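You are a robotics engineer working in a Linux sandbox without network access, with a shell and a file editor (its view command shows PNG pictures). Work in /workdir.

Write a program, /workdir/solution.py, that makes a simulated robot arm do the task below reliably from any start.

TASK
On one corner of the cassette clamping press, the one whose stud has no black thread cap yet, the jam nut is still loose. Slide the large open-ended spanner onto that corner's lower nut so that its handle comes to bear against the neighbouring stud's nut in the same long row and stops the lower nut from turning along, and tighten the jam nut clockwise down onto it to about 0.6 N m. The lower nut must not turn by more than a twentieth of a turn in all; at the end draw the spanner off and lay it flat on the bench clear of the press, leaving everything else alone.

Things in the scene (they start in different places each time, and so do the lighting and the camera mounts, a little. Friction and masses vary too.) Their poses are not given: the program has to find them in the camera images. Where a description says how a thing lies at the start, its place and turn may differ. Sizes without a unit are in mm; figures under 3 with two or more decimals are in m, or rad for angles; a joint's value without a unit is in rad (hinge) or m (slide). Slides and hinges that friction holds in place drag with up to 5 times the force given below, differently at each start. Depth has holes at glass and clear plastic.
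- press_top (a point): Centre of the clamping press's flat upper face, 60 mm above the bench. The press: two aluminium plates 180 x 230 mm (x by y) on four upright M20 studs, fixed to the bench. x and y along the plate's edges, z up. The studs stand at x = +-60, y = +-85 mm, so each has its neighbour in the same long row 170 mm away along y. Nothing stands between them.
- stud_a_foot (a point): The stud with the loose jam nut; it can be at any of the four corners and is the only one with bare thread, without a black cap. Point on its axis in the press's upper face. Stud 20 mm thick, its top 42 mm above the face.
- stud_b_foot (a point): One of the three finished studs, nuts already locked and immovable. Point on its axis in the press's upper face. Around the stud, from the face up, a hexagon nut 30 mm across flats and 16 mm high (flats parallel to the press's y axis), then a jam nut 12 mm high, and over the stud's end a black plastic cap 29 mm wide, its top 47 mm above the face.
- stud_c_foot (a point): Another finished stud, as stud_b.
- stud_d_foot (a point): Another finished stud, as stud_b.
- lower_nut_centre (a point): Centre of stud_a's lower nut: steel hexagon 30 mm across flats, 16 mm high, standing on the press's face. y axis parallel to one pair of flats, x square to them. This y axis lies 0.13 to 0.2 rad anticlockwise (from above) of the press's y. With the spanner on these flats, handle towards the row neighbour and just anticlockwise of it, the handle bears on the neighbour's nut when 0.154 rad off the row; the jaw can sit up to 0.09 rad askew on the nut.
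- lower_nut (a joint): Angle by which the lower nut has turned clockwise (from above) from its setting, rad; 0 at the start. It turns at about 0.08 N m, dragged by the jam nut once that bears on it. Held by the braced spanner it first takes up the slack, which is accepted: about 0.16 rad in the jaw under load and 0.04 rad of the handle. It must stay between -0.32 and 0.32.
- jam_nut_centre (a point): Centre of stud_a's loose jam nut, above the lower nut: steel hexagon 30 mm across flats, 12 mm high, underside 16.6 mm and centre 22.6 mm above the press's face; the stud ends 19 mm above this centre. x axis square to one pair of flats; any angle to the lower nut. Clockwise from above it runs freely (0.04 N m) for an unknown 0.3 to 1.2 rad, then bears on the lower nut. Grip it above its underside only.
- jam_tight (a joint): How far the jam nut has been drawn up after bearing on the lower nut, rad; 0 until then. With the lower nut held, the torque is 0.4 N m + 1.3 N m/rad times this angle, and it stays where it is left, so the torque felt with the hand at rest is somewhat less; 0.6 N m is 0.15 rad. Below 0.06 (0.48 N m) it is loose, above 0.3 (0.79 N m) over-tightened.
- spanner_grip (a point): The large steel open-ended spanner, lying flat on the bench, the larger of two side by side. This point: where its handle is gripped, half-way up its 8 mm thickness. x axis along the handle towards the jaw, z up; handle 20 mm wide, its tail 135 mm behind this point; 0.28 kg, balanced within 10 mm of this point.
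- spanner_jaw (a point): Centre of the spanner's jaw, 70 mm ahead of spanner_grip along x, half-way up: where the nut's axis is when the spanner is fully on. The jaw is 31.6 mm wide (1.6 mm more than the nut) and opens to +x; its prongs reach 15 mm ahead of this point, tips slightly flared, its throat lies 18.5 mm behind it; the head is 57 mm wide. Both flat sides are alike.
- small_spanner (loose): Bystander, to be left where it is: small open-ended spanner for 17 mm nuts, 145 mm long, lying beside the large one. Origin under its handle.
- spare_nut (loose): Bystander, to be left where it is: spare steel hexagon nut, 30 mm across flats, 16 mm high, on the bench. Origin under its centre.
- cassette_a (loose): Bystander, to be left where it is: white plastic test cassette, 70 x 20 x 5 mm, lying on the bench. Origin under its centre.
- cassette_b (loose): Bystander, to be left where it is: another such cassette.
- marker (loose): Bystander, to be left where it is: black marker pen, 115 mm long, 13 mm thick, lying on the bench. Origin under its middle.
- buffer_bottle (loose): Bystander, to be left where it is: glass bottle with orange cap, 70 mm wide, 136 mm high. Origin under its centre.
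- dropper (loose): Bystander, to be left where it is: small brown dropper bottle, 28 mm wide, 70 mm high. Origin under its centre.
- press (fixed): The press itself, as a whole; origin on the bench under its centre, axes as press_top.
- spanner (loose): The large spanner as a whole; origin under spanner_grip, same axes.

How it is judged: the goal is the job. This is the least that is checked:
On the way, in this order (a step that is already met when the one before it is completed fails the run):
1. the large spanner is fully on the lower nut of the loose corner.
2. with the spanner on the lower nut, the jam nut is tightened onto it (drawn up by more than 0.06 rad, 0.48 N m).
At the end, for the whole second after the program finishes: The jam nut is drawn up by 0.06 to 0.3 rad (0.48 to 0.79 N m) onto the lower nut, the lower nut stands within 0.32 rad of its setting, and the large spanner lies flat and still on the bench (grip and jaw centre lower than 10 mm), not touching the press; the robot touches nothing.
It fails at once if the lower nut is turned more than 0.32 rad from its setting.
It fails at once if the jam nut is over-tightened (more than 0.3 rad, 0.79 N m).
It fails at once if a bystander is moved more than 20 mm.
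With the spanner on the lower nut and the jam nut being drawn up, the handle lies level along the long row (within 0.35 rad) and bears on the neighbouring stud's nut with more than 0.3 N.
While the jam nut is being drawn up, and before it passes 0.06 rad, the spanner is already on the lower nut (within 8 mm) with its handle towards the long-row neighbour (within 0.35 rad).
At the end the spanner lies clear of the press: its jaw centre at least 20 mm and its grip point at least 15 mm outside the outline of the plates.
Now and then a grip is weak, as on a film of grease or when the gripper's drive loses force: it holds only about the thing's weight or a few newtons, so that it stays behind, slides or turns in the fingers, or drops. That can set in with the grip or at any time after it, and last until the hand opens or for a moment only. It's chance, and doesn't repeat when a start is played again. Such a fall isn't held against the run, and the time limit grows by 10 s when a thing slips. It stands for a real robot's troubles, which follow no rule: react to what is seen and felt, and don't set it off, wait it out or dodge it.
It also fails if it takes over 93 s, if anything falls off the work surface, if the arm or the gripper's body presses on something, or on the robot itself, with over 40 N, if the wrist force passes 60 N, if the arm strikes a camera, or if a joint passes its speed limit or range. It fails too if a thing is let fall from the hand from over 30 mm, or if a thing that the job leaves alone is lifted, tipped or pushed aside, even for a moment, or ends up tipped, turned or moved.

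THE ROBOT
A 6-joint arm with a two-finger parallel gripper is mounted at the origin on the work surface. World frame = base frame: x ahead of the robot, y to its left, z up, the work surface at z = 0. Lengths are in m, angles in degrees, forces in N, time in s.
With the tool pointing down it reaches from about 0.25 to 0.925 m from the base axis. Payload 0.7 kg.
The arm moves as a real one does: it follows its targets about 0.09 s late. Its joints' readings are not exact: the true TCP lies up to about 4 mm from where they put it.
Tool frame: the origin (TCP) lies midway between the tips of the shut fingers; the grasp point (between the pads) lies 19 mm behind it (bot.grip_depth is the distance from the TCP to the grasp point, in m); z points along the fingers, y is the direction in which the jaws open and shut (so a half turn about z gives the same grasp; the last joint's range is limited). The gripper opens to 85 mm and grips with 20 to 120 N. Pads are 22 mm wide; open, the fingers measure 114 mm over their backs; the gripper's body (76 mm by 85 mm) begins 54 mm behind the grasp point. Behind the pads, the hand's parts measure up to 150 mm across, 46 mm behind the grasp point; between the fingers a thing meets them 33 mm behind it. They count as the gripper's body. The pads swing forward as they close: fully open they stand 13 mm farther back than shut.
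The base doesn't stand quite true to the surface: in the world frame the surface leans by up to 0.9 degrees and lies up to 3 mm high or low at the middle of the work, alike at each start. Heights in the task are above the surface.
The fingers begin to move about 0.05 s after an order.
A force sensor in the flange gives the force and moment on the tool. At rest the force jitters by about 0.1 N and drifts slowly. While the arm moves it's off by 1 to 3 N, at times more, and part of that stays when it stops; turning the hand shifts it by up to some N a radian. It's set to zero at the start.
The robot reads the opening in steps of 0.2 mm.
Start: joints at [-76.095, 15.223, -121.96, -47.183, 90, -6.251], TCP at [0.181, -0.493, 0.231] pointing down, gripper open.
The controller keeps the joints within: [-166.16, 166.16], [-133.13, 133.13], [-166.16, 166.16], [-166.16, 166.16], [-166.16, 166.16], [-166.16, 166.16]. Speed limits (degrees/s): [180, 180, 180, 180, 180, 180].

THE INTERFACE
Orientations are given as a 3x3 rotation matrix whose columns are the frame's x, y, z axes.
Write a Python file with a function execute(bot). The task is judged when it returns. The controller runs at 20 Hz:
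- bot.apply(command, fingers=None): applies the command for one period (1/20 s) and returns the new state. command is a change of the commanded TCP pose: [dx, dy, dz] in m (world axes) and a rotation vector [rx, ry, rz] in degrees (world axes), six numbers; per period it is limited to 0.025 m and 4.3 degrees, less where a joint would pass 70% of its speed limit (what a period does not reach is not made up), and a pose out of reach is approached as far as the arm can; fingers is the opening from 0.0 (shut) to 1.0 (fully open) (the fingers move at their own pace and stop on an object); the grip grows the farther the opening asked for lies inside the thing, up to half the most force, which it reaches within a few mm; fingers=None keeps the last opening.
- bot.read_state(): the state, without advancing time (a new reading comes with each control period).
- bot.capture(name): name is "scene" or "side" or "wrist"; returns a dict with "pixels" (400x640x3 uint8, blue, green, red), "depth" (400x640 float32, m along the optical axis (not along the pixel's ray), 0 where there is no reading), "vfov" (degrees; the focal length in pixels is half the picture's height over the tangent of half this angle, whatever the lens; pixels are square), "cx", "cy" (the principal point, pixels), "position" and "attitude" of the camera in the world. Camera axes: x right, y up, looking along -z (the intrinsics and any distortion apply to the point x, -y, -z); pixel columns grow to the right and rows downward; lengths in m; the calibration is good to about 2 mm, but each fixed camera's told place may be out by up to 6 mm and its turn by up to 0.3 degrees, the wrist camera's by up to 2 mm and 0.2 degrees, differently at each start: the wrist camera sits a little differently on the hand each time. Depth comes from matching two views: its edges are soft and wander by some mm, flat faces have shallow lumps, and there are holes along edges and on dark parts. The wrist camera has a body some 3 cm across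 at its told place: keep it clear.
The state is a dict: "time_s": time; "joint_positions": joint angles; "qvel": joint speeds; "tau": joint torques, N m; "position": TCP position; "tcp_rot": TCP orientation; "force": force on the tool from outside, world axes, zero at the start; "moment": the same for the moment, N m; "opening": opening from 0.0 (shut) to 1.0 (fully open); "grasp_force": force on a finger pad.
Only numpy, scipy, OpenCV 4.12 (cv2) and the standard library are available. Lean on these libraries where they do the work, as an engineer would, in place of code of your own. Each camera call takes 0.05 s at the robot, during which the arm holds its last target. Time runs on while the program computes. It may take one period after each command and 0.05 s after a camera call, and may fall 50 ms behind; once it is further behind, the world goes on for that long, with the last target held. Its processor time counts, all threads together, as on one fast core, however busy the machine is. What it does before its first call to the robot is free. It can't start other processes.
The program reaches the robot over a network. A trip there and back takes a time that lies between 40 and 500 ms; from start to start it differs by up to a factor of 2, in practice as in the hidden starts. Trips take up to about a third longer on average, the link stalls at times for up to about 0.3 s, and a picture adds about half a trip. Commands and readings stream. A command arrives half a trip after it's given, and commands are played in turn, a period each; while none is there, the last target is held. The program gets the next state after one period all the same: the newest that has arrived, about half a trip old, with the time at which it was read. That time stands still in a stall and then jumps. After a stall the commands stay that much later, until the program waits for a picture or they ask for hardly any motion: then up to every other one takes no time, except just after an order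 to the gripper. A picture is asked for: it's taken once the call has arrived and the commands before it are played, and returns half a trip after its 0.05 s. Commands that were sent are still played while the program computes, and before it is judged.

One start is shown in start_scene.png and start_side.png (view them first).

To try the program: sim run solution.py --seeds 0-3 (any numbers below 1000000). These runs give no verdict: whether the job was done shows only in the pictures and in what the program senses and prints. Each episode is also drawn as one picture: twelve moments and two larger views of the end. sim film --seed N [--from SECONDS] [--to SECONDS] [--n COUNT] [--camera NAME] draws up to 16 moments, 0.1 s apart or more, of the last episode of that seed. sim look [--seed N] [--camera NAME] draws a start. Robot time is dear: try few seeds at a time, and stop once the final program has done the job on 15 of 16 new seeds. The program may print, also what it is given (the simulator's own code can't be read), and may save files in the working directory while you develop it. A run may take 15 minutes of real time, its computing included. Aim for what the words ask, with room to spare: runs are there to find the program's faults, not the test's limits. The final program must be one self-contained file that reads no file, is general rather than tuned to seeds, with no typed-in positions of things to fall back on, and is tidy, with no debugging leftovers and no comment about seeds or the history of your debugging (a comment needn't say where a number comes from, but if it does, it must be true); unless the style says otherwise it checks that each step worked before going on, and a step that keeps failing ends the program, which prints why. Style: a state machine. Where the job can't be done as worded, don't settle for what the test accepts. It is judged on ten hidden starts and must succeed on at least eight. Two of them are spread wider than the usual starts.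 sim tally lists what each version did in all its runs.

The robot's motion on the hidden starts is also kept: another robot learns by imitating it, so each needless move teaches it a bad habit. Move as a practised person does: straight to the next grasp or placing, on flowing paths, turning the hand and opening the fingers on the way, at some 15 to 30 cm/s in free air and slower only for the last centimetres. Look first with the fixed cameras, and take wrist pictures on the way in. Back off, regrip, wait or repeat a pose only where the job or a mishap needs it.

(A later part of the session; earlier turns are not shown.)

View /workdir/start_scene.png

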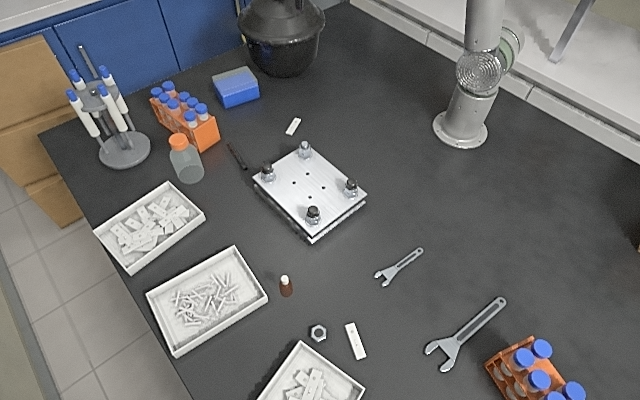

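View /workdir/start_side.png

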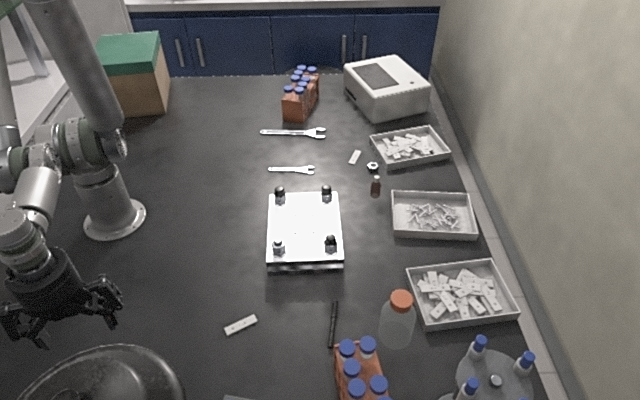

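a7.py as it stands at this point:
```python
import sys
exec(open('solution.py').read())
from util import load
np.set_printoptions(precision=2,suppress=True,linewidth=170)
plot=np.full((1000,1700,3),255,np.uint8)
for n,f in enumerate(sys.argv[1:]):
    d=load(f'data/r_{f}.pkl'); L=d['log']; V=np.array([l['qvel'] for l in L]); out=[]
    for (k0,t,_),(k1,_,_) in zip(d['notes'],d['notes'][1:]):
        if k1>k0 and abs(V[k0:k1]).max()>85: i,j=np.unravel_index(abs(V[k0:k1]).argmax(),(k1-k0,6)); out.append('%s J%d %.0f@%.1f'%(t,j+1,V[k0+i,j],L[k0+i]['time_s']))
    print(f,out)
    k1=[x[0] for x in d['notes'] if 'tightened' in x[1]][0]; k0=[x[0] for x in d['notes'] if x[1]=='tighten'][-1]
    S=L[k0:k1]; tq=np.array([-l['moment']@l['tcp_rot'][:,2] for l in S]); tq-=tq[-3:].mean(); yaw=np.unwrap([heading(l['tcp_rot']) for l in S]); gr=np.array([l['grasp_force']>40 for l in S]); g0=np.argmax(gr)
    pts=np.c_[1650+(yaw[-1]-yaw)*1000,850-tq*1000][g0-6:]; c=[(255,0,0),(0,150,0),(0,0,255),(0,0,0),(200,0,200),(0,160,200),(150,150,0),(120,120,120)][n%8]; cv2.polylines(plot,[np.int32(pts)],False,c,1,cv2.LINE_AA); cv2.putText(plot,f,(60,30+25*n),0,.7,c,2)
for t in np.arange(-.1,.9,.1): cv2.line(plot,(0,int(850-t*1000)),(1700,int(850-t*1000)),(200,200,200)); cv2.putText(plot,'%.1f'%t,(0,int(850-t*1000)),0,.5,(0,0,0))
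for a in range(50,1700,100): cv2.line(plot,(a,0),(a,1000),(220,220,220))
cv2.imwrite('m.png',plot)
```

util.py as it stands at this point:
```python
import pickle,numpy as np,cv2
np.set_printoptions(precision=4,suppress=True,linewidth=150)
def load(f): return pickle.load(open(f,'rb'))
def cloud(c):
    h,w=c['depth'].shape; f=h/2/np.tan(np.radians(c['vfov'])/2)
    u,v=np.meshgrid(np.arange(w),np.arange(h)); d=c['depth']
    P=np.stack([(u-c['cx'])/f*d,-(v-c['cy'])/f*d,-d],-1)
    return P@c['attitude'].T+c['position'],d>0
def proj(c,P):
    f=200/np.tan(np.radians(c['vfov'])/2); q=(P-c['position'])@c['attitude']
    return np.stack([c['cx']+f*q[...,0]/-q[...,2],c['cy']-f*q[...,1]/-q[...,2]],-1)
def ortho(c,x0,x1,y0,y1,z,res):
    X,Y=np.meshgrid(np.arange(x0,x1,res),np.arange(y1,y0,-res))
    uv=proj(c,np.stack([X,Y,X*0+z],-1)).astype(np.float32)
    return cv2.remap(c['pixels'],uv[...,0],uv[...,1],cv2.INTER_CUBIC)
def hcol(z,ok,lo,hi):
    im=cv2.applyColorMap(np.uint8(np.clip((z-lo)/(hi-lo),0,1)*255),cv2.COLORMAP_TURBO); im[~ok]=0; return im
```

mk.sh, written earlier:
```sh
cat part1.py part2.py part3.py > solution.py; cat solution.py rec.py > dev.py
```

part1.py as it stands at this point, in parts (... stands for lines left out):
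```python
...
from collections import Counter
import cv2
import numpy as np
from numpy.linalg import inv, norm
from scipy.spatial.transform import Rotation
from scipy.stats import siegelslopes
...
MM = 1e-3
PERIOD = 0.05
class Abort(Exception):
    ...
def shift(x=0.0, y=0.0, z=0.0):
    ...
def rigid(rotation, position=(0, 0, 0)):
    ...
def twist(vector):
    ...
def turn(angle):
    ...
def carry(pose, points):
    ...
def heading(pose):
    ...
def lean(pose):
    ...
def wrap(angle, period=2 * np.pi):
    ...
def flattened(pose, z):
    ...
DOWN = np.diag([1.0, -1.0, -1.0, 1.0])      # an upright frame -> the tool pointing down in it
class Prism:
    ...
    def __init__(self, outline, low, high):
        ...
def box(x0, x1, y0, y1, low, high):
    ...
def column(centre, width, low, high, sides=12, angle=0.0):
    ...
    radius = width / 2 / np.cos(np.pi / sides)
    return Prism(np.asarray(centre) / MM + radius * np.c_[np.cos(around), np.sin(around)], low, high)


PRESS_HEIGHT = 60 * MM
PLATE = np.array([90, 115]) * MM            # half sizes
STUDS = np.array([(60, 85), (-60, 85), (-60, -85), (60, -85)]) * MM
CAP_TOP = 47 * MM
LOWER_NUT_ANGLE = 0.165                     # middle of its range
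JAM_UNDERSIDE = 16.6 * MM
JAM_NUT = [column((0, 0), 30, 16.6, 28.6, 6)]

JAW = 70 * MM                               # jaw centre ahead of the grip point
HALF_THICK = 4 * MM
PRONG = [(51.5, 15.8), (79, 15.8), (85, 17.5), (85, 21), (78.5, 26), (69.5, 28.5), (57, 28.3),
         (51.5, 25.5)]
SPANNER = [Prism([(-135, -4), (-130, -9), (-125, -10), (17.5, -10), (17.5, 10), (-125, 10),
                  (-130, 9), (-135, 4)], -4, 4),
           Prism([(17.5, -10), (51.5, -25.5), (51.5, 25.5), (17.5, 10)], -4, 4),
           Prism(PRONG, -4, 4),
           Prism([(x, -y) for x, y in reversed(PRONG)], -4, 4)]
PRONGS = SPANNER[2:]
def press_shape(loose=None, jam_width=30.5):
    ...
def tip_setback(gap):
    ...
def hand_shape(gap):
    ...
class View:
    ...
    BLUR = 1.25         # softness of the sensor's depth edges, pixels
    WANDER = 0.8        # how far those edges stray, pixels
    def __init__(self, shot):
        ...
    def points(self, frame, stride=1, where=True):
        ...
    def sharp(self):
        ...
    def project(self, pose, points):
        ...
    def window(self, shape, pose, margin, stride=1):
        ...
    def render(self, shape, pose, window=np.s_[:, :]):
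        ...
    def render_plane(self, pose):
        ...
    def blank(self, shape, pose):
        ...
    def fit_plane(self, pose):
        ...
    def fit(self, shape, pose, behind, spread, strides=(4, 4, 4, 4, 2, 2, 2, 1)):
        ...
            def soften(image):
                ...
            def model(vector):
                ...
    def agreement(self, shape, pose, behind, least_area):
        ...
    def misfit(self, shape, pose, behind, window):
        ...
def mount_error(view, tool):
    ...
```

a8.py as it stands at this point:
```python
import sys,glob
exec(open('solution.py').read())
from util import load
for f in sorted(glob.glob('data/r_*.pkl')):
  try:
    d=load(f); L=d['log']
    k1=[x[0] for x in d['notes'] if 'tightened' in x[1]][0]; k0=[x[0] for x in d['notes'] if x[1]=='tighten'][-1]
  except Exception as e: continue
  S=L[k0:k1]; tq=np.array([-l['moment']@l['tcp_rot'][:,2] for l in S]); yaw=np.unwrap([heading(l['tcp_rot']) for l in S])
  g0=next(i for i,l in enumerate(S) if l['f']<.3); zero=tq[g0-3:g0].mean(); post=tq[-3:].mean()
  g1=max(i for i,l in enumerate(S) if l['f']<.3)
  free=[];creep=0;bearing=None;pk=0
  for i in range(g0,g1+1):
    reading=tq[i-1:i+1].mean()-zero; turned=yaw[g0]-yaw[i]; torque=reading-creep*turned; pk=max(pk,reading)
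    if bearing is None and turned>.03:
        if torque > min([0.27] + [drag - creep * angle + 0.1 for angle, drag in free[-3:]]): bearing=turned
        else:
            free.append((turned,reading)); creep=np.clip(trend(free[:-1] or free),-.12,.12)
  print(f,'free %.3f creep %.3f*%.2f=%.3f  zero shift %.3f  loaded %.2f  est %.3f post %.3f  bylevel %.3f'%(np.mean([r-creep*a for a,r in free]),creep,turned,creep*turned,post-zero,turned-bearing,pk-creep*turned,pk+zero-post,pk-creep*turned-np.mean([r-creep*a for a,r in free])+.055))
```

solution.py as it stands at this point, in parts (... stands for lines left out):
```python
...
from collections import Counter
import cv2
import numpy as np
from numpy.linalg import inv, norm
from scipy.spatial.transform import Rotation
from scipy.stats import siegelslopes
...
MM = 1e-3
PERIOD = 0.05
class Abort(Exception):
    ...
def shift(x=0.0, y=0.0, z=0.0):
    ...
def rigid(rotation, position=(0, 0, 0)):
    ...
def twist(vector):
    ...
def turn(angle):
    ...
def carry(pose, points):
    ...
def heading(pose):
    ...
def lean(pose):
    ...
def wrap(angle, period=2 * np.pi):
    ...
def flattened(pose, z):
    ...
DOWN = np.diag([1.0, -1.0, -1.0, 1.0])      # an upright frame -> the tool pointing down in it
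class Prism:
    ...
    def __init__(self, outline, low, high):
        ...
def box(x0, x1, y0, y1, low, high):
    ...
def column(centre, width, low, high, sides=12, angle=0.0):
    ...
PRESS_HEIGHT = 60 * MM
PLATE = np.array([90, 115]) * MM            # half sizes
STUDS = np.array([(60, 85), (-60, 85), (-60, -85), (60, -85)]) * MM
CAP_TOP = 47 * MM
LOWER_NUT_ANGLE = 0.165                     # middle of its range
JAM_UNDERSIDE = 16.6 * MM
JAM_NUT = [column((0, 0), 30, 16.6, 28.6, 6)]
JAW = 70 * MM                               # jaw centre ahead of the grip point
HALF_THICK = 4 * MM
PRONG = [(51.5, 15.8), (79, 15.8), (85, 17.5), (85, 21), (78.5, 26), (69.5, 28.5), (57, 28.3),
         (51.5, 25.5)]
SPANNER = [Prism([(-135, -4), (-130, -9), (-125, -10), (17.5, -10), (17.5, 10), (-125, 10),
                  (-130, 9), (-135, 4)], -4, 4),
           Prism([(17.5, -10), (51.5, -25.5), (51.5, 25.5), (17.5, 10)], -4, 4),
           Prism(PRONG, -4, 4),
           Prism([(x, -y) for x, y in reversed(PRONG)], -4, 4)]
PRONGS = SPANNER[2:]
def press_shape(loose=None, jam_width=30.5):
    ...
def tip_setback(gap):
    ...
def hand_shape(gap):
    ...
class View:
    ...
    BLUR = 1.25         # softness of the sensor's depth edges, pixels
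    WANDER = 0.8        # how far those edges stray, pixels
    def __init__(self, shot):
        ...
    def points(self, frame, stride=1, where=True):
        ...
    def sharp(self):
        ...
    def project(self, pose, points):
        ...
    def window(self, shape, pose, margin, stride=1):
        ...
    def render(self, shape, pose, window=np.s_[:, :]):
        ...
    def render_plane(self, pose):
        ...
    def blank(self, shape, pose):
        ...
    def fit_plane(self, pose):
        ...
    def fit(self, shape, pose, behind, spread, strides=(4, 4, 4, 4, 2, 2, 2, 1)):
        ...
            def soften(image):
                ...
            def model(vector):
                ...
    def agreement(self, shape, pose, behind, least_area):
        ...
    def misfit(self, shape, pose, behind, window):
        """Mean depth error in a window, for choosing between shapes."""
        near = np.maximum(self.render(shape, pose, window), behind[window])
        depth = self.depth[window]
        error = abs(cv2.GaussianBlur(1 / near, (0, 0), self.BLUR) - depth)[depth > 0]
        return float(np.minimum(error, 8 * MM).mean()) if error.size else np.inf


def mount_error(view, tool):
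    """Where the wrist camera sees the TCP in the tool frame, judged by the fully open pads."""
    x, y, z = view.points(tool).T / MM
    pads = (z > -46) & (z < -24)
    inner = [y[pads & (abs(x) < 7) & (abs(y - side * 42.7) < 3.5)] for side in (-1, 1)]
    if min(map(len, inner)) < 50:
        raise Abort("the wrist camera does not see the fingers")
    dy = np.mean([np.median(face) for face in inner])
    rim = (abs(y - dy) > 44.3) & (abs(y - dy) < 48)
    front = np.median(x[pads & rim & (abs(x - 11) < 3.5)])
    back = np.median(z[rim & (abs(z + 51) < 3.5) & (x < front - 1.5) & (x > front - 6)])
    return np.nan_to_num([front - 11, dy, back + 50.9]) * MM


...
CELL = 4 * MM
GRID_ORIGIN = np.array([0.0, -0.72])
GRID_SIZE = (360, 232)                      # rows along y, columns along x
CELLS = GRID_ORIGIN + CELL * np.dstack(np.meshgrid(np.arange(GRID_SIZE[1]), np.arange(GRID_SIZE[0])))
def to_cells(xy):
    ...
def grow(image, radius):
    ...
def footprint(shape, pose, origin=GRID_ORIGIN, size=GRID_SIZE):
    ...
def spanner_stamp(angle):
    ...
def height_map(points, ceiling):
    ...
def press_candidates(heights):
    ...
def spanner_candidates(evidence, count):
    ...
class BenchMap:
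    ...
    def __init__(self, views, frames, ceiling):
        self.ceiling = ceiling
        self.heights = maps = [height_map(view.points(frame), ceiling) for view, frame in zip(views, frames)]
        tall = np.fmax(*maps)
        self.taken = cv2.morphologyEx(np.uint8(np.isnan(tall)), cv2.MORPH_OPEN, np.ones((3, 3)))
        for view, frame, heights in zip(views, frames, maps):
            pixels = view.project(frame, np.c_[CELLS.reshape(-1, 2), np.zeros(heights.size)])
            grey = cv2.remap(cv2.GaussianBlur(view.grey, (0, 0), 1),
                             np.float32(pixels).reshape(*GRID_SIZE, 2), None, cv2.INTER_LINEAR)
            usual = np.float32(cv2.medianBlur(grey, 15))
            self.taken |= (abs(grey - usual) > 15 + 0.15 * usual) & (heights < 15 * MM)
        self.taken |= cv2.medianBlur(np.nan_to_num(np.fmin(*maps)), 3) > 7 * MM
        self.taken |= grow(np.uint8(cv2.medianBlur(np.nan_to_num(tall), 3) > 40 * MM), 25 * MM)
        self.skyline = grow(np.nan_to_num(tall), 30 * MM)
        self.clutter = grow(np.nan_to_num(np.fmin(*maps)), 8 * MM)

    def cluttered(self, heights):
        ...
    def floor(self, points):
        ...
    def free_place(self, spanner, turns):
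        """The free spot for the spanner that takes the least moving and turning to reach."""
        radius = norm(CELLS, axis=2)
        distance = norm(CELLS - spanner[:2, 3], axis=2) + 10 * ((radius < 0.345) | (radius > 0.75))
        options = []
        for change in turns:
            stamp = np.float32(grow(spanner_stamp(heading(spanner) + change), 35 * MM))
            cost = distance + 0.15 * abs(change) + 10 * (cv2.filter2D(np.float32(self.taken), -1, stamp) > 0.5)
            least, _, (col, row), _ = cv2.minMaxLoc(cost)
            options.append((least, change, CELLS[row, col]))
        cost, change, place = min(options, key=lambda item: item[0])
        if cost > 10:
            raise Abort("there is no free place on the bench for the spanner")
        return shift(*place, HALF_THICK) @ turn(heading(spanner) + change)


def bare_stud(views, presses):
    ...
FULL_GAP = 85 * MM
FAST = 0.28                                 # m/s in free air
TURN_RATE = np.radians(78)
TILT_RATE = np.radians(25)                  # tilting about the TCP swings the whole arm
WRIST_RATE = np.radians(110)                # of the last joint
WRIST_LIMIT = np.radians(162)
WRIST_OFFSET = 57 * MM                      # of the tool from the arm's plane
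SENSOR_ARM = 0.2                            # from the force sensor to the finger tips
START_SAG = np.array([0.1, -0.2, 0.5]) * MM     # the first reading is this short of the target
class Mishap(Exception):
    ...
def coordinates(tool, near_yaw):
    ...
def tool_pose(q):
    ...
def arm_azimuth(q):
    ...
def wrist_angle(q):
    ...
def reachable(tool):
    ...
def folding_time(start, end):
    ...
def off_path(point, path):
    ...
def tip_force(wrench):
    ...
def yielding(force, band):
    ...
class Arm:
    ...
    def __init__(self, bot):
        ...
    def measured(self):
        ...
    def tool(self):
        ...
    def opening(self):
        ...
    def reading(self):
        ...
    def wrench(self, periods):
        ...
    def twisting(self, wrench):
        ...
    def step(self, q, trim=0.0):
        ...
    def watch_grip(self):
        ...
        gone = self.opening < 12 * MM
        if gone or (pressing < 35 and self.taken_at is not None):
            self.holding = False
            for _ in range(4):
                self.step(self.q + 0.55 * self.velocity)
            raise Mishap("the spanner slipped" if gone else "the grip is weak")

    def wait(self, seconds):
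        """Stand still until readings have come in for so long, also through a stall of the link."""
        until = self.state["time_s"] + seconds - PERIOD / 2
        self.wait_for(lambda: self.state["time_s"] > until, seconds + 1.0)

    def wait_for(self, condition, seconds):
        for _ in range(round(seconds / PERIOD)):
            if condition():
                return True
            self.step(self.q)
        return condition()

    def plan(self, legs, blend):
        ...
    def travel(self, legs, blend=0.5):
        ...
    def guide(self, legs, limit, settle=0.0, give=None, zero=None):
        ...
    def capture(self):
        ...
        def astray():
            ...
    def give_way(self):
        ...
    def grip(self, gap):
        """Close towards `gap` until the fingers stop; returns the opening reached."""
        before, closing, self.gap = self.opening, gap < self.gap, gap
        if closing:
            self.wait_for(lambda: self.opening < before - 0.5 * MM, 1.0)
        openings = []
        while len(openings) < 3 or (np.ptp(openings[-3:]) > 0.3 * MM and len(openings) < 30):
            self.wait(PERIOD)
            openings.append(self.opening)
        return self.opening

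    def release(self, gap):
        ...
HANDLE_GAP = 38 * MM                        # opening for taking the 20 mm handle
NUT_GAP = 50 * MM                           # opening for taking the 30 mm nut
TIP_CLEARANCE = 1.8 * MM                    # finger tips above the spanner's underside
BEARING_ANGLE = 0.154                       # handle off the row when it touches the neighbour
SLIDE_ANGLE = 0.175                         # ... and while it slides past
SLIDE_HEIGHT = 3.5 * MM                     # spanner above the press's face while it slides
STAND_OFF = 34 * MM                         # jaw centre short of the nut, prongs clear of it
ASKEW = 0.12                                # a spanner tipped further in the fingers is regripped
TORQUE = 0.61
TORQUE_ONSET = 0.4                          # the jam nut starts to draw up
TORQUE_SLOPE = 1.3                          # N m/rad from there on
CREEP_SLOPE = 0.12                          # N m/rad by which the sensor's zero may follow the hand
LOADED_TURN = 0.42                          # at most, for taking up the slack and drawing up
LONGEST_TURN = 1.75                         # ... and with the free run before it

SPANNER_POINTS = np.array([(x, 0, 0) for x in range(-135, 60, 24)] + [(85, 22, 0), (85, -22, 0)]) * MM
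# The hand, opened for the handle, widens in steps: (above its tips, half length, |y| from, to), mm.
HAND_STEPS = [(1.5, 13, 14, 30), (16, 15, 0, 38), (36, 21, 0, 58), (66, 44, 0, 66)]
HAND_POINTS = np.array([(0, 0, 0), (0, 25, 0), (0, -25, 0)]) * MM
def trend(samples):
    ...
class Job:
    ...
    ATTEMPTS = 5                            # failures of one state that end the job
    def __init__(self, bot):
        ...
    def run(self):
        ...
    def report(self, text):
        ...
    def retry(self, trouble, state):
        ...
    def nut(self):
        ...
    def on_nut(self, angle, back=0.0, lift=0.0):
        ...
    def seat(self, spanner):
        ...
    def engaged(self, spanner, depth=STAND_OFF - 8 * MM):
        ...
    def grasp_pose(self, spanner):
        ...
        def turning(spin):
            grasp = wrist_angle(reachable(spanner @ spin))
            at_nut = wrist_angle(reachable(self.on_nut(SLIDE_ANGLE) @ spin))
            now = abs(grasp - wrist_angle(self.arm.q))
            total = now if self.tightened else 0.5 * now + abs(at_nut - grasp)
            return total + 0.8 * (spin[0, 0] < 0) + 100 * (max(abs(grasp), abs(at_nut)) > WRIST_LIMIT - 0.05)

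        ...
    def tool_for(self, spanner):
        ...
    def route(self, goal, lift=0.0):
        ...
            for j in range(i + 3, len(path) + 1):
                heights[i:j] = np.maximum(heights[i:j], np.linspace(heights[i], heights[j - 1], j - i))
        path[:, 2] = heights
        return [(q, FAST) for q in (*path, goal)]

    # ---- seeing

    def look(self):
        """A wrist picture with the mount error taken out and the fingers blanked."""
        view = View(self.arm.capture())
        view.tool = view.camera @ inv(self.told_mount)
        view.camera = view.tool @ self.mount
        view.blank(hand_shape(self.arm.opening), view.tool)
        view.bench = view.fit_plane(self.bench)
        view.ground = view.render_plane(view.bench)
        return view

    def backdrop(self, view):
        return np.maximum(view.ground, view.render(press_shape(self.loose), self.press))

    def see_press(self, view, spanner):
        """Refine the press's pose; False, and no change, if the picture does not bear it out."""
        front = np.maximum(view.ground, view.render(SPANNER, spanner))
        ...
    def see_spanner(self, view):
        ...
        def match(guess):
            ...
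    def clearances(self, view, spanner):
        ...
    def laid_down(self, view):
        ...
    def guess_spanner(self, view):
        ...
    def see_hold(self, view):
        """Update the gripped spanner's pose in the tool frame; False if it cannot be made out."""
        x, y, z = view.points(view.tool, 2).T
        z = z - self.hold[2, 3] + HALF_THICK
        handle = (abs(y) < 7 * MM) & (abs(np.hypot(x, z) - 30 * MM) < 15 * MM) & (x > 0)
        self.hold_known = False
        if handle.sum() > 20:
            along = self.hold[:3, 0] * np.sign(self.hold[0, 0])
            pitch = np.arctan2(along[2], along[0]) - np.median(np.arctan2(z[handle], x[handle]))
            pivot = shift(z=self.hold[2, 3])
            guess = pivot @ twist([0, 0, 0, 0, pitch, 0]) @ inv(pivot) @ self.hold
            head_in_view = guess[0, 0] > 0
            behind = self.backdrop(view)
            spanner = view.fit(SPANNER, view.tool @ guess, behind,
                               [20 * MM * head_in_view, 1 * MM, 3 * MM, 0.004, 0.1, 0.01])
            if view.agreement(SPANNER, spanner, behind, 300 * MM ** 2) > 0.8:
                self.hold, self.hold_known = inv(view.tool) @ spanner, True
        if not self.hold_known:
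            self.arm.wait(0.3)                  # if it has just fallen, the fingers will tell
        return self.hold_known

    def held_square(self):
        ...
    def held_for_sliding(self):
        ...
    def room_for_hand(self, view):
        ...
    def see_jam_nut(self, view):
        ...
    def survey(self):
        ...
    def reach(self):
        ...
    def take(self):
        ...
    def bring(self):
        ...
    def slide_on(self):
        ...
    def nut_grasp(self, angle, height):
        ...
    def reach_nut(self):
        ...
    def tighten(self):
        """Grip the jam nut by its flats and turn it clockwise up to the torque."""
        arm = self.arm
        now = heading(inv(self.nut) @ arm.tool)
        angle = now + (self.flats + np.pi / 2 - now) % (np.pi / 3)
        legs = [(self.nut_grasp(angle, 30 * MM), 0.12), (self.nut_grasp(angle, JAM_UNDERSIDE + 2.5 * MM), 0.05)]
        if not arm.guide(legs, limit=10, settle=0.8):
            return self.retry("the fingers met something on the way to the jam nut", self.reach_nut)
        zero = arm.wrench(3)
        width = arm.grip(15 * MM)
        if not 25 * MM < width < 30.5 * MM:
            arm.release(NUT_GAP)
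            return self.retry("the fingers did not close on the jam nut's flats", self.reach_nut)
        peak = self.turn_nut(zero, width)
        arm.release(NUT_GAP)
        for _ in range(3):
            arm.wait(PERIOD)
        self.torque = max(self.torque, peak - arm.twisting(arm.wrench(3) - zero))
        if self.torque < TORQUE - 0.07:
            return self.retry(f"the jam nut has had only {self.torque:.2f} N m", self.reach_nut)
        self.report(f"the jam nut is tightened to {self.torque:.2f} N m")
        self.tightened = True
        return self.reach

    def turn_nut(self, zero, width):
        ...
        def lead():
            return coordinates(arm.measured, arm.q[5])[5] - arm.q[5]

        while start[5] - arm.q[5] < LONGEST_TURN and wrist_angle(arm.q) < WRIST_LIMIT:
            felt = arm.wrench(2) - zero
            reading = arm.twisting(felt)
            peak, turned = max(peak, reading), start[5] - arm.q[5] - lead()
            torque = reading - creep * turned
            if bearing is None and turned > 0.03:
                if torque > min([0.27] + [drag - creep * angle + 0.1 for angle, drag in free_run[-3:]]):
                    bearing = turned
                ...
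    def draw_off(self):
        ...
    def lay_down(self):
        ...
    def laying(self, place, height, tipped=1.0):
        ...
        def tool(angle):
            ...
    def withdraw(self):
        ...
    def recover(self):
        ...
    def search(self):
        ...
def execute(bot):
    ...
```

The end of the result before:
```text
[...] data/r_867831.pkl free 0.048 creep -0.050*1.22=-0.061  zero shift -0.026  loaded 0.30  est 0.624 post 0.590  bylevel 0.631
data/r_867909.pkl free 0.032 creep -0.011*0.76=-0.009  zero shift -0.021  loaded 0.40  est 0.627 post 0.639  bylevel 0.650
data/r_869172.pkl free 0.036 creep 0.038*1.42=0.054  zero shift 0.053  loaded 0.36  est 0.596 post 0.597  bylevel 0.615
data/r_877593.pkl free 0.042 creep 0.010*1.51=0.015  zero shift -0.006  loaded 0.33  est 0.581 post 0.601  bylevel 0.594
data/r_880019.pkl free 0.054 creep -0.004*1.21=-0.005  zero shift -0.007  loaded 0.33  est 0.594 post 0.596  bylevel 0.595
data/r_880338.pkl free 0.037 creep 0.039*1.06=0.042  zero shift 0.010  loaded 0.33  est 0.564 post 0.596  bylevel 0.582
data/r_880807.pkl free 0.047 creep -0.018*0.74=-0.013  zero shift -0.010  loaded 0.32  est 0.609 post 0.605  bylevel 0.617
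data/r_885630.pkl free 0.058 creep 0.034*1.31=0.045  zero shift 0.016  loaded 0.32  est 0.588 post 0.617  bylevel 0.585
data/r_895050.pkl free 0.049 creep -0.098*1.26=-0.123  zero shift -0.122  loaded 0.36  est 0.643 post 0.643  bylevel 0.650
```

```bash
cd /workdir && python3 - <<'E'
def rep(a,b):
    global s
    assert s.count(a)==1,(s.count(a),a); s=s.replace(a,b)
def between(a,b,new):
    global s
    i=s.index(a); j=s.index(b,i); s=s[:i]+new+s[j:]
s=open('part1.py').read()
rep('''def mount_error(''','''class WristView(View):
    """A wrist picture with the mount error taken out, the fingers blanked and the bench fitted."""

    def __init__(self, shot, told_mount, mount, opening, bench):
        super().__init__(shot)
        self.tool = self.camera @ inv(told_mount)
        self.camera = self.tool @ mount
        self.blank(hand_shape(opening), self.tool)
        self.bench = self.fit_plane(bench)
        self.ground = self.render_plane(self.bench)


def mount_error(''')
open('part1.py','w').write(s)
s=open('part3.py').read()
between('''    def look(self):''','''    def backdrop''','''    def look(self):
        shot = self.arm.capture()
        return WristView(shot, self.told_mount, self.mount, self.arm.opening, self.bench)

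''')
rep('''        for _ in range(3):
            arm.wait(PERIOD)
''','''        arm.wait(3 * PERIOD)
''')
rep('''            return total + 0.8 * (spin[0, 0] < 0) + 100 * (max(abs(grasp), abs(at_nut)) > WRIST_LIMIT - 0.05)
''','''            out_of_range = max(abs(grasp), abs(at_nut)) > WRIST_LIMIT - 0.05
            return total + 0.8 * (spin[0, 0] < 0) + 100 * out_of_range
''')
rep('''        legs = [(self.nut_grasp(angle, 30 * MM), 0.12), (self.nut_grasp(angle, JAM_UNDERSIDE + 2.5 * MM), 0.05)]
''','''        legs = [(self.nut_grasp(angle, 30 * MM), 0.12),
                (self.nut_grasp(angle, JAM_UNDERSIDE + 2.5 * MM), 0.05)]
''')
rep('''                if torque > min([0.27] + [drag - creep * angle + 0.1 for angle, drag in free_run[-3:]]):
''','''                drags = [drag - creep * angle for angle, drag in free_run[-3:]]
                if torque > min(drags + [MOST_DRAG]) + BEARING_STEP:
''')
rep('''CREEP_SLOPE = ''','''MOST_DRAG = 0.2                             # N m while the jam nut runs freely
BEARING_STEP = 0.09                         # a rise over that drag: it bears on the lower nut
CREEP_SLOPE = ''')
rep('''TORQUE = 0.61
''','''TORQUE = 0.61                               # N m
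''')
open('part3.py','w').write(s)
s=open('part2.py').read()
rep('''        self.heights = maps = [height_map(view.points(frame), ceiling) for view, frame in zip(views, frames)]
''','''        maps = [height_map(view.points(frame), ceiling) for view, frame in zip(views, frames)]
        self.heights = maps
''')
rep('''            cost = distance + 0.15 * abs(change) + 10 * (cv2.filter2D(np.float32(self.taken), -1, stamp) > 0.5)
            least, _, (col, row), _ = cv2.minMaxLoc(cost)
''','''            blocked = cv2.filter2D(np.float32(self.taken), -1, stamp) > 0.5
            least, _, (col, row), _ = cv2.minMaxLoc(distance + 0.15 * abs(change) + 10 * blocked)
''')
open('part2.py','w').write(s)
E
sh mk.sh; awk 'length>104{print FILENAME": "FNR": "length}' solution.py; python3 -m pyflakes solution.py 2>&1 | head; python3 - <<'E'
import re
s=open('/workdir/solution.py').read()
for n in set(re.findall(r'^([A-Z_]+) =',s,re.M)+re.findall(r'def (\w+)',s)+re.findall(r'self\.(\w+) =',s)):
    if len(re.findall(r'\b'+n+r'\b',s))<2: print('unused',n)
E
wc -l solution.py
```

```text
solution.py: 801: 105
solution.py: 876: 107
solution.py: 892: 105
solution.py: 932: 105
solution.py: 1039: 108
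solution.py: 1182: 107
unused execute
unused CAP_TOP
1254 solution.py
```

```bash
cd /workdir && python3 - <<'E'
def rep(a,b):
    global s
    assert s.count(a)==1,(s.count(a),a); s=s.replace(a,b)
def between(a,b,new):
    global s
    i=s.index(a); j=s.index(b,i); s=s[:i]+new+s[j:]
s=open('part1.py').read()
rep('CAP_TOP = 47 * MM\n','')
open('part1.py','w').write(s)
s=open('part3.py').read()
between('    def wait(self','    def wait_for','''    def wait(self, readings):
        """Stand still until so many new readings have come in, also through a stall of the link."""
        for _ in range(readings):
            last = self.state["time_s"]
            self.wait_for(lambda: self.state["time_s"] > last, 1.0)

''')
rep('self.wait(PERIOD)','self.wait(1)')
rep('arm.wait(3 * PERIOD)','arm.wait(3)')
rep('self.arm.wait(0.3)                  #','self.arm.wait(6)                    #')
open('part3.py','w').write(s)
E
grep -n "wait(" part3.py inj.py; sh mk.sh; sim run dev.py --seeds 16-19
```

```text
part3.py:133:    def wait(self, readings):
part3.py:224:            self.wait(1)
part3.py:462:            self.arm.wait(6)                    # if it has just fallen, the fingers will tell
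part3.py:645:        arm.wait(3)
seed 16: ran (29.09 s, 1.29 s of it while the program computed)
  peaks (forces smoothed over 0.04 s; joint_speed as a share of its limit): {'wrist_N': 18.88, 'joint_speed': 0.53}
  printed:
      0.0 s  survey
      0.0 s  reach
      4.7 s  take seat -1.712 back -312.7 side -489.6 lift -56.5 lean 0.005
      6.5 s  bring
     10.3 s  slide_on seat 0.175 back 29.9 side -0.1 lift 3.2 lean 0.002 hold [-0.1 -0.  -1.9] rev 1 pitch -0.008 yaw -0.001
     13.0 s  reach_nut seat 0.152 back 0.0 side -0.0 lift -0.0 lean 0.000
     14.0 s  tighten seat 0.157 back -1.3 side 0.2 lift -0.3 lean 0.000
     19.4 s  the jam nut is tightened to 0.66 N m
     19.4 s  reach
     20.7 s  take seat 0.154 back -1.0 side -0.1 lift -0.3 lean 0.000
     22.2 s  draw_off seat 0.154 back -1.0 side -0.0 lift -0.3 lean 0.000 hold [ 0.3  0.  -1.8] rev 1 pitch -0.000 yaw -0.000
     23.5 s  lay_down seat 0.188 back 35.9 side -0.8 lift 5.7 lean 0.008 hold [ 0.3 -0.  -1.7] rev 1 pitch -0.009 yaw -0.000
     26.7 s  withdraw
     27.7 s  done seat 0.187 back 63.8 side -234.4 lift -58.9 lean 0.000
    /workdir/data/r_885933.pkl
seed 17: ran (27.8 s, 1.19 s of it while the program computed)
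  peaks (forces smoothed over 0.04 s; joint_speed as a share of its limit): {'wrist_N': 17.96, 'joint_speed': 0.5}
  printed:
      0.0 s  survey
      0.0 s  reach
      4.0 s  take seat 0.330 back -280.2 side 70.5 lift -62.1 lean 0.001
      5.5 s  bring
      8.8 s  slide_on seat 0.175 back 30.0 side -0.2 lift 4.2 lean 0.002 hold [ 0.2  0.3 -1.7] rev 0 pitch -0.008 yaw 0.001
     11.5 s  reach_nut seat 0.152 back 0.0 side -0.0 lift 0.0 lean 0.000
     12.5 s  tighten seat 0.154 back 0.0 side 0.1 lift -0.8 lean 0.000
     17.9 s  the jam nut is tightened to 0.61 N m
     17.9 s  reach
     19.2 s  take seat 0.154 back 0.1 side -0.3 lift -0.2 lean 0.000
     21.1 s  draw_off seat 0.154 back 0.1 side -0.4 lift -0.2 lean 0.000 hold [ 0.1  0.  -2.1] rev 0 pitch 0.001 yaw -0.001
     22.4 s  lay_down seat 0.189 back 34.8 side 0.2 lift 5.2 lean 0.012 hold [-0.1  0.1 -2. ] rev 0 pitch -0.008 yaw -0.000
     25.4 s  withdraw
     26.4 s  done seat 0.186 back 20.2 side 143.5 lift -59.1 lean 0.001
    /workdir/data/r_874437.pkl
seed 18: ran (29.45 s, 1.33 s of it while the program computed)
  peaks (forces smoothed over 0.04 s; joint_speed as a share of its limit): {'wrist_N': 16.03, 'joint_speed': 0.47}
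  printed:
      0.0 s  survey
      0.0 s  reach
      4.9 s  take seat -2.598 back -415.2 side -285.9 lift -55.6 lean 0.002
      6.6 s  bring
     11.2 s  slide_on seat 0.175 back 30.2 side -0.5 lift 3.5 lean 0.002 hold [-0.1  0.1 -2.6] rev 0 pitch -0.007 yaw 0.001
     14.0 s  reach_nut seat 0.152 back 0.0 side -0.0 lift 0.0 lean 0.000
     15.0 s  tighten seat 0.164 back -0.2 side 0.3 lift -0.4 lean 0.000
     20.2 s  the jam nut is tightened to 0.58 N m
     20.2 s  reach
     21.5 s  take seat 0.155 back -0.2 side -0.2 lift -0.1 lean 0.000
     23.0 s  draw_off seat 0.155 back -0.2 side -0.1 lift -0.1 lean 0.000 hold [-0.2  0.  -1.8] rev 0 pitch 0.002 yaw 0.000
     24.3 s  lay_down seat 0.186 back 36.0 side -0.5 lift 6.0 lean 0.010 hold [-0.1 -0.1 -2.2] rev 0 pitch -0.008 yaw 0.004
     27.1 s  withdraw
     28.1 s  done seat 0.188 back 44.7 side -117.6 lift -60.1 lean 0.000
    /workdir/data/r_874101.pkl
seed 19: ran (27.31 s, 1.32 s of it while the program computed)
  peaks (forces smoothed over 0.04 s; joint_speed as a share of its limit): {'wrist_N': 15.16, 'joint_speed': 0.42}
  printed:
      0.0 s  survey
      0.0 s  reach
      4.4 s  take seat 1.580 back 49.8 side -281.3 lift -63.7 lean 0.004
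      6.3 s  bring
      9.9 s  slide_on seat 0.175 back 30.2 side -0.1 lift 4.1 lean 0.001 hold [-0.4  0.1 -1.2] rev 1 pitch -0.010 yaw -0.003
     12.7 s  reach_nut seat 0.152 back -0.0 side 0.0 lift -0.0 lean 0.000
     13.7 s  tighten seat 0.159 back -1.8 side 0.2 lift -0.4 lean 0.000
     17.9 s  the jam nut is tightened to 0.61 N m
     17.9 s  reach
     18.8 s  take seat 0.150 back -1.2 side -0.6 lift -0.3 lean 0.000
     20.4 s  draw_off seat 0.150 back -1.2 side -0.8 lift -0.3 lean 0.000 hold [-0.7  0.  -1.7] rev 1 pitch -0.002 yaw 0.001
     21.7 s  lay_down seat 0.185 back 35.9 side -0.3 lift 5.3 lean 0.008 hold [-0.7  0.2 -1.3] rev 1 pitch -0.010 yaw 0.002
     24.9 s  withdraw
     25.9 s  done seat 0.184 back 91.6 side 234.8 lift -59.8 lean 0.002
    /workdir/data/r_890349.pkl
seed 16 drawn, picture: /workdir/pics/film_44_16.png
seed 17 drawn, picture: /workdir/pics/film_44_17.png
seed 18 drawn, picture: /workdir/pics/film_44_18.png
seed 19 drawn, picture: /workdir/pics/film_44_19.png
4 run
```

```bash
cd /workdir && python3 a7.py 885933 874437 874101 890349; python3 a8.py | grep -E "885933|874437|874101|890349"
```

View /workdir/m.png

View /workdir/pics/film_44_16.png

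```text
885933 ['bring J6 -96@8.1', 'lay_down J4 -87@25.1']
874437 ['reach J6 -88@18.7', 'lay_down J4 -89@23.6']
874101 []
890349 []
data/r_874101.pkl free 0.058 creep 0.006*1.50=0.010  zero shift 0.059  loaded 0.32  est 0.635 post 0.585  bylevel 0.632
data/r_874437.pkl free 0.038 creep 0.051*1.55=0.079  zero shift 0.047  loaded 0.35  est 0.582 post 0.614  bylevel 0.600
data/r_885933.pkl free 0.042 creep -0.034*1.30=-0.043  zero shift -0.113  loaded 0.28  est 0.592 post 0.661  bylevel 0.604
data/r_890349.pkl free 0.061 creep 0.020*0.81=0.016  zero shift 0.003  loaded 0.27  est 0.598 post 0.611  bylevel 0.591
```

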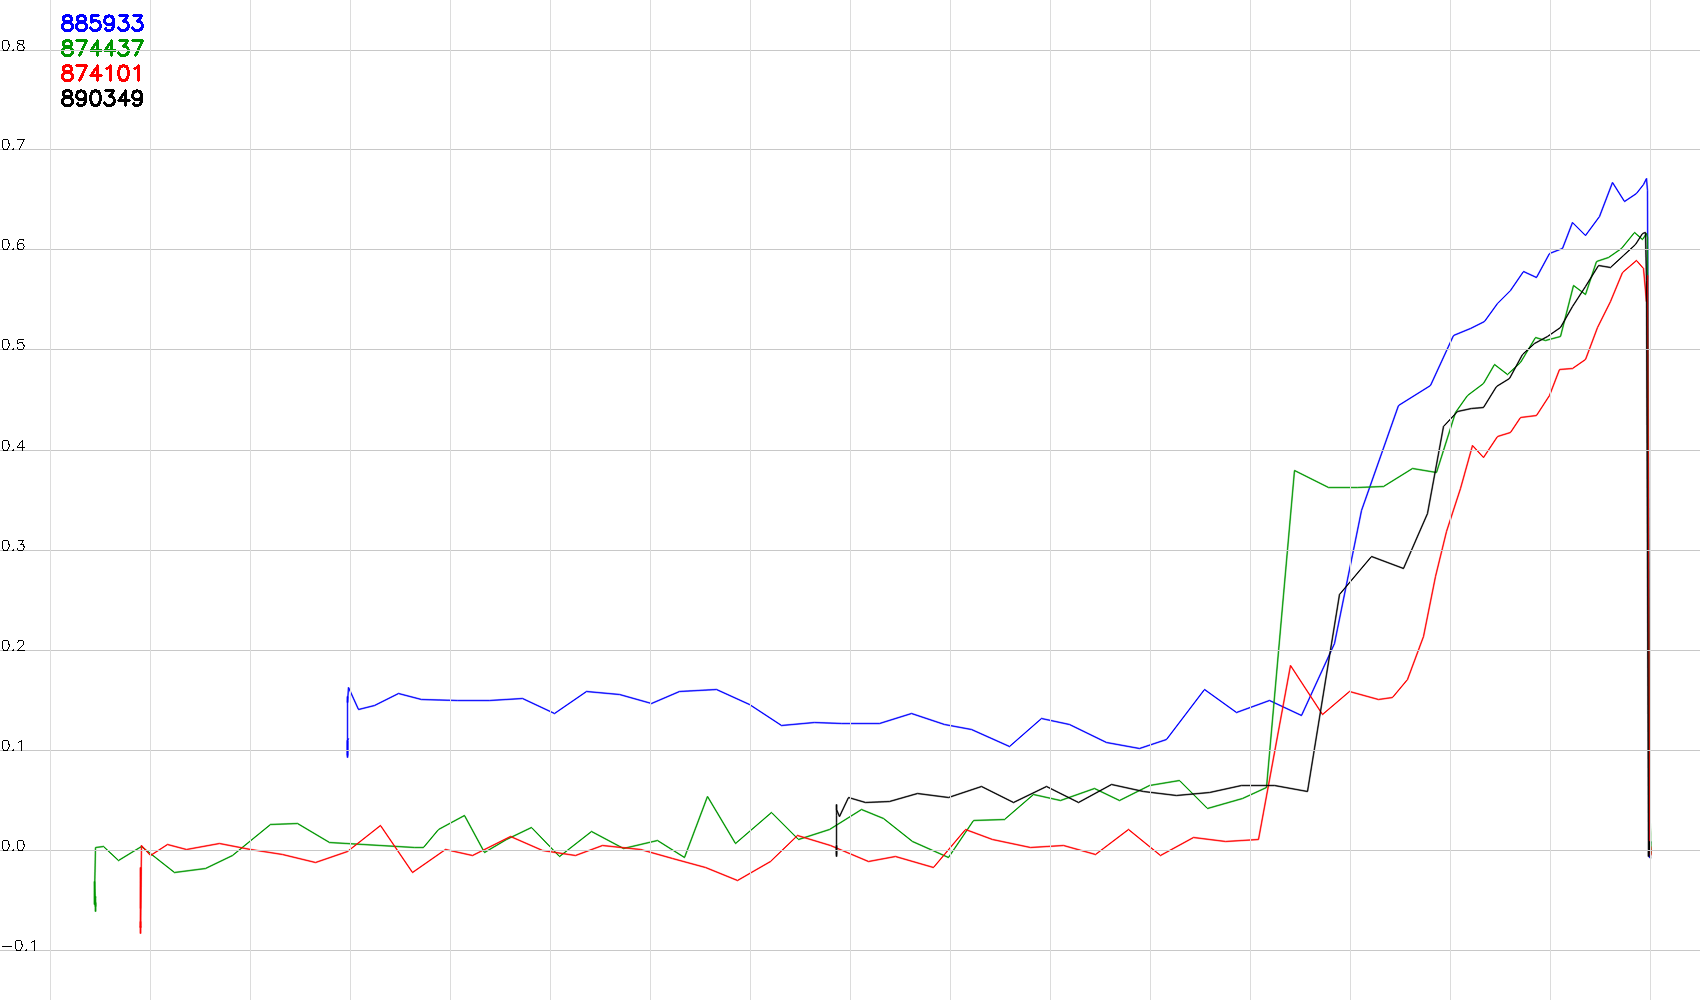

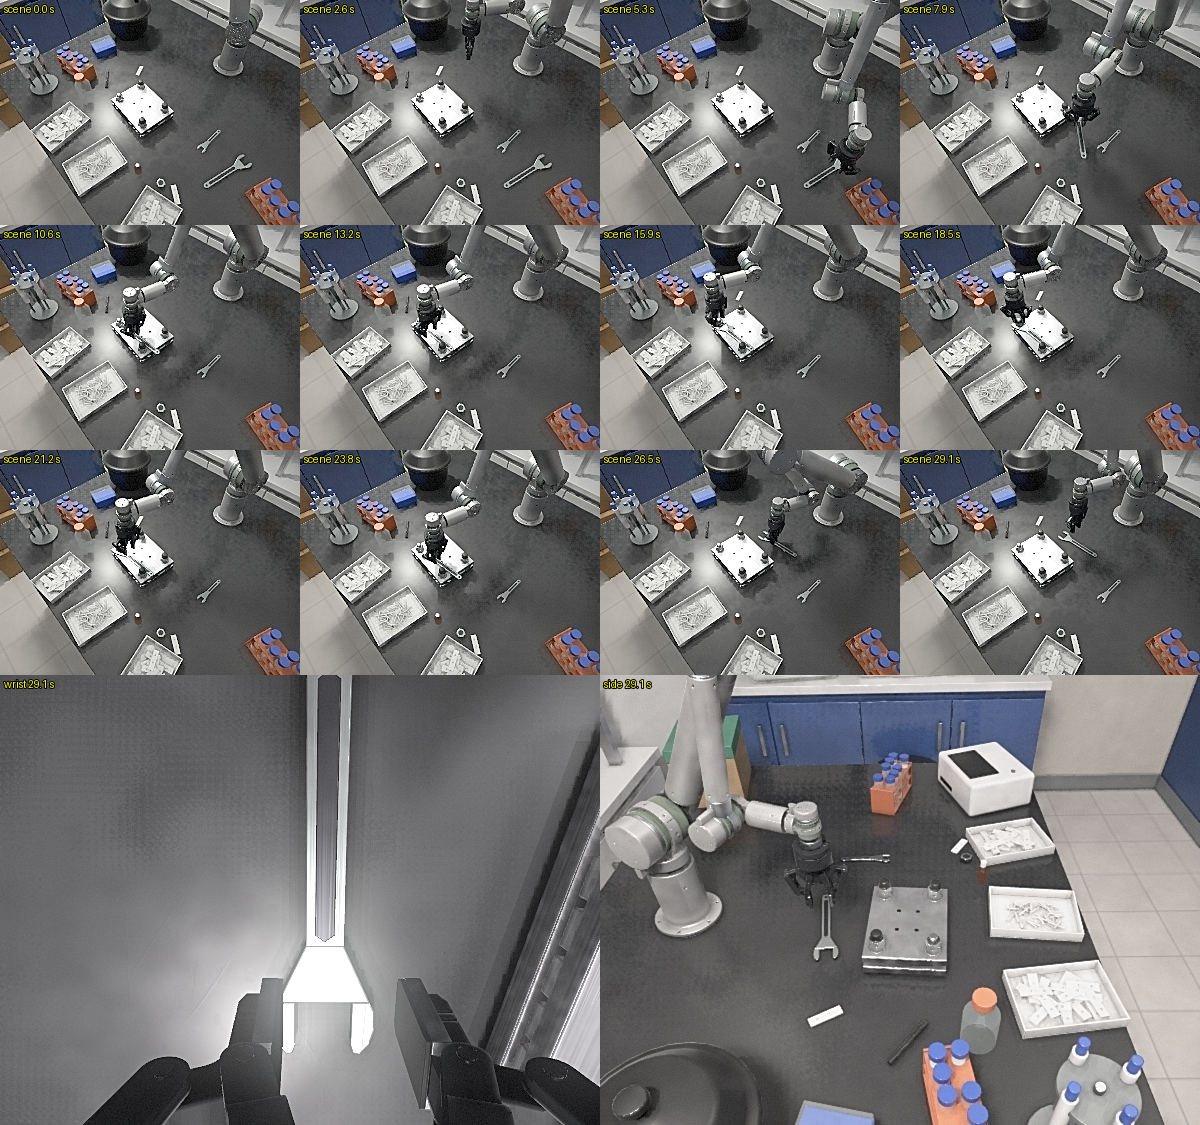

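```bash
cd /workdir && cat > a9.py <<'E'
import sys,glob
exec(open('solution.py').read())
from util import load
np.set_printoptions(precision=2,suppress=True,linewidth=170)
for f in sorted(glob.glob('data/r_*.pkl')):
    d=load(f); P=d['pics']; views=[View(p) for p in P[:2]]
    frames=[v.fit_plane(np.eye(4)) for v in views]; m=BenchMap(views,frames,.231); r=press_candidates(m.heights[0])
    presses=[v.fit(press_shape(),fr@r[0],v.render_plane(fr),[.01,.01,.005,0,0,.05],(2,2,2,1,1)) for v,fr in zip(views,frames)]
    sc=[]
    for v,p in zip(views,presses):
        e=np.array([np.median(v.grey[v.render([column(s,15,35,42)],p)>0]) for s in STUDS]); sc.append(e)
    t=np.sort(np.log(np.array(sc)+10).sum(0))
    sp=[n[2]['spanner'] for n in d['notes'] if n[1]=='take'][0]
    print(f[7:13],len(r),len(press_candidates(m.heights[1])),sc[0],sc[1],'margin %.2f'%(t[-1]-t[-2]),'press',presses[0][:2,3],'%.2f'%heading(presses[0]),'spanner',sp[:2,3],'r %.2f h %.2f'%(norm(sp[:2,3]),heading(sp)))
E
OMP_NUM_THREADS=1 python3 a9.py
```

```text
855992 1 1 [ 86. 152.  82.  93.] [ 87. 154.  76.  89.] margin 0.96 press [ 0.53 -0.03] 0.05 spanner [0.53 0.17] r 0.56 h 2.81
856243 1 2 [ 90.  120.  234.5  94. ] [ 94.  97. 203. 102.] margin 1.32 press [ 0.54 -0.05] -0.15 spanner [0.44 0.26] r 0.51 h -0.76
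861361 1 2 [107.   97.   92.  185.5] [ 81.   85.   94.5 196. ] margin 1.33 press [ 0.55 -0.11] -0.05 spanner [0.5  0.31] r 0.59 h 0.71
863097 1 2 [194.   98.5  73.   67.5] [118.   56.5  50.   49. ] margin 1.29 press [ 0.52 -0.07] 0.25 spanner [0.44 0.25] r 0.51 h -1.89
863600 1 1 [ 97.   78.   85.5 208.5] [ 83.  77.  79. 189.] margin 1.47 press [ 0.51 -0.08] 0.04 spanner [0.57 0.24] r 0.61 h 0.81
864530 1 2 [ 90.5 160.   83.5  77. ] [ 93. 212. 100.  90.] margin 1.29 press [ 0.52 -0.09] 0.09 spanner [0.42 0.34] r 0.54 h -0.21
864673 1 2 [105.   95.   85.5 167. ] [ 94.  100.5 103.  158. ] margin 0.91 press [ 0.53 -0.07] -0.11 spanner [0.52 0.23] r 0.57 h 0.40
867831 1 2 [114.5 206.5 105.  100. ] [ 89.5 255.  104.   87. ] margin 1.48 press [ 0.56 -0.08] 0.09 spanner [0.47 0.24] r 0.53 h -2.81
867909 1 2 [219.  101.   92.  106.5] [193.   83.5  81.   93.5] margin 1.35 press [ 0.53 -0.12] -0.06 spanner [0.51 0.26] r 0.57 h 2.34
869172 1 1 [103.  89.  84. 192.] [100.  113.  129.5 232. ] margin 1.32 press [ 0.55 -0.08] -0.19 spanner [0.47 0.26] r 0.53 h 2.63
874101 1 2 [ 92.  100.  130.   68.5] [ 84.  83. 139.  71.] margin 0.71 press [ 0.56 -0.04] 0.07 spanner [0.55 0.32] r 0.63 h 2.19
874437 1 2 [102.5 218.5  96.   94.5] [ 76. 232. 107.  85.] margin 1.49 press [ 0.53 -0.12] -0.24 spanner [0.4  0.18] r 0.44 h 1.66
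877593 1 2 [ 80.5 178.   93.5  81. ] [ 75.5 135.   84.   83. ] margin 1.03 press [ 0.56 -0.07] -0.11 spanner [0.59 0.18] r 0.62 h 2.56
880019 1 2 [ 83.   83.   75.5 142. ] [ 85.   81.5  84.5 248. ] margin 1.49 press [ 0.56 -0.13] 0.15 spanner [0.55 0.24] r 0.60 h -2.21
880338 1 2 [166.5  94.   89.   90. ] [162.  76.  82.  85.] margin 1.16 press [ 0.56 -0.09] 0.18 spanner [0.57 0.3 ] r 0.64 h -2.32
880807 1 2 [ 98.  107.  196.5  88. ] [108.  70. 247.  90.] margin 1.43 press [ 0.52 -0.1 ] -0.20 spanner [0.49 0.19] r 0.53 h 3.09
885630 1 2 [101.5 198.5  97.5  99. ] [ 80. 255.  99. 132.] margin 1.27 press [ 0.51 -0.03] 0.13 spanner [0.38 0.31] r 0.49 h -0.64
885933 1 1 [130.5 102.  131.  255. ] [ 82.  78.  79. 147.] margin 1.17 press [ 0.54 -0.08] -0.07 spanner [0.46 0.36] r 0.59 h 2.93
890349 1 2 [111.5 192.  106.  153. ] [ 83.  160.   80.5  76. ] margin 0.90 press [ 0.51 -0.11] 0.01 spanner [0.56 0.26] r 0.62 h -3.12
895050 1 2 [255. 176. 180. 156.] [190. 108. 104. 104.] margin 0.88 press [ 0.53 -0.03] 0.15 spanner [0.38 0.25] r 0.46 h -0.58
```

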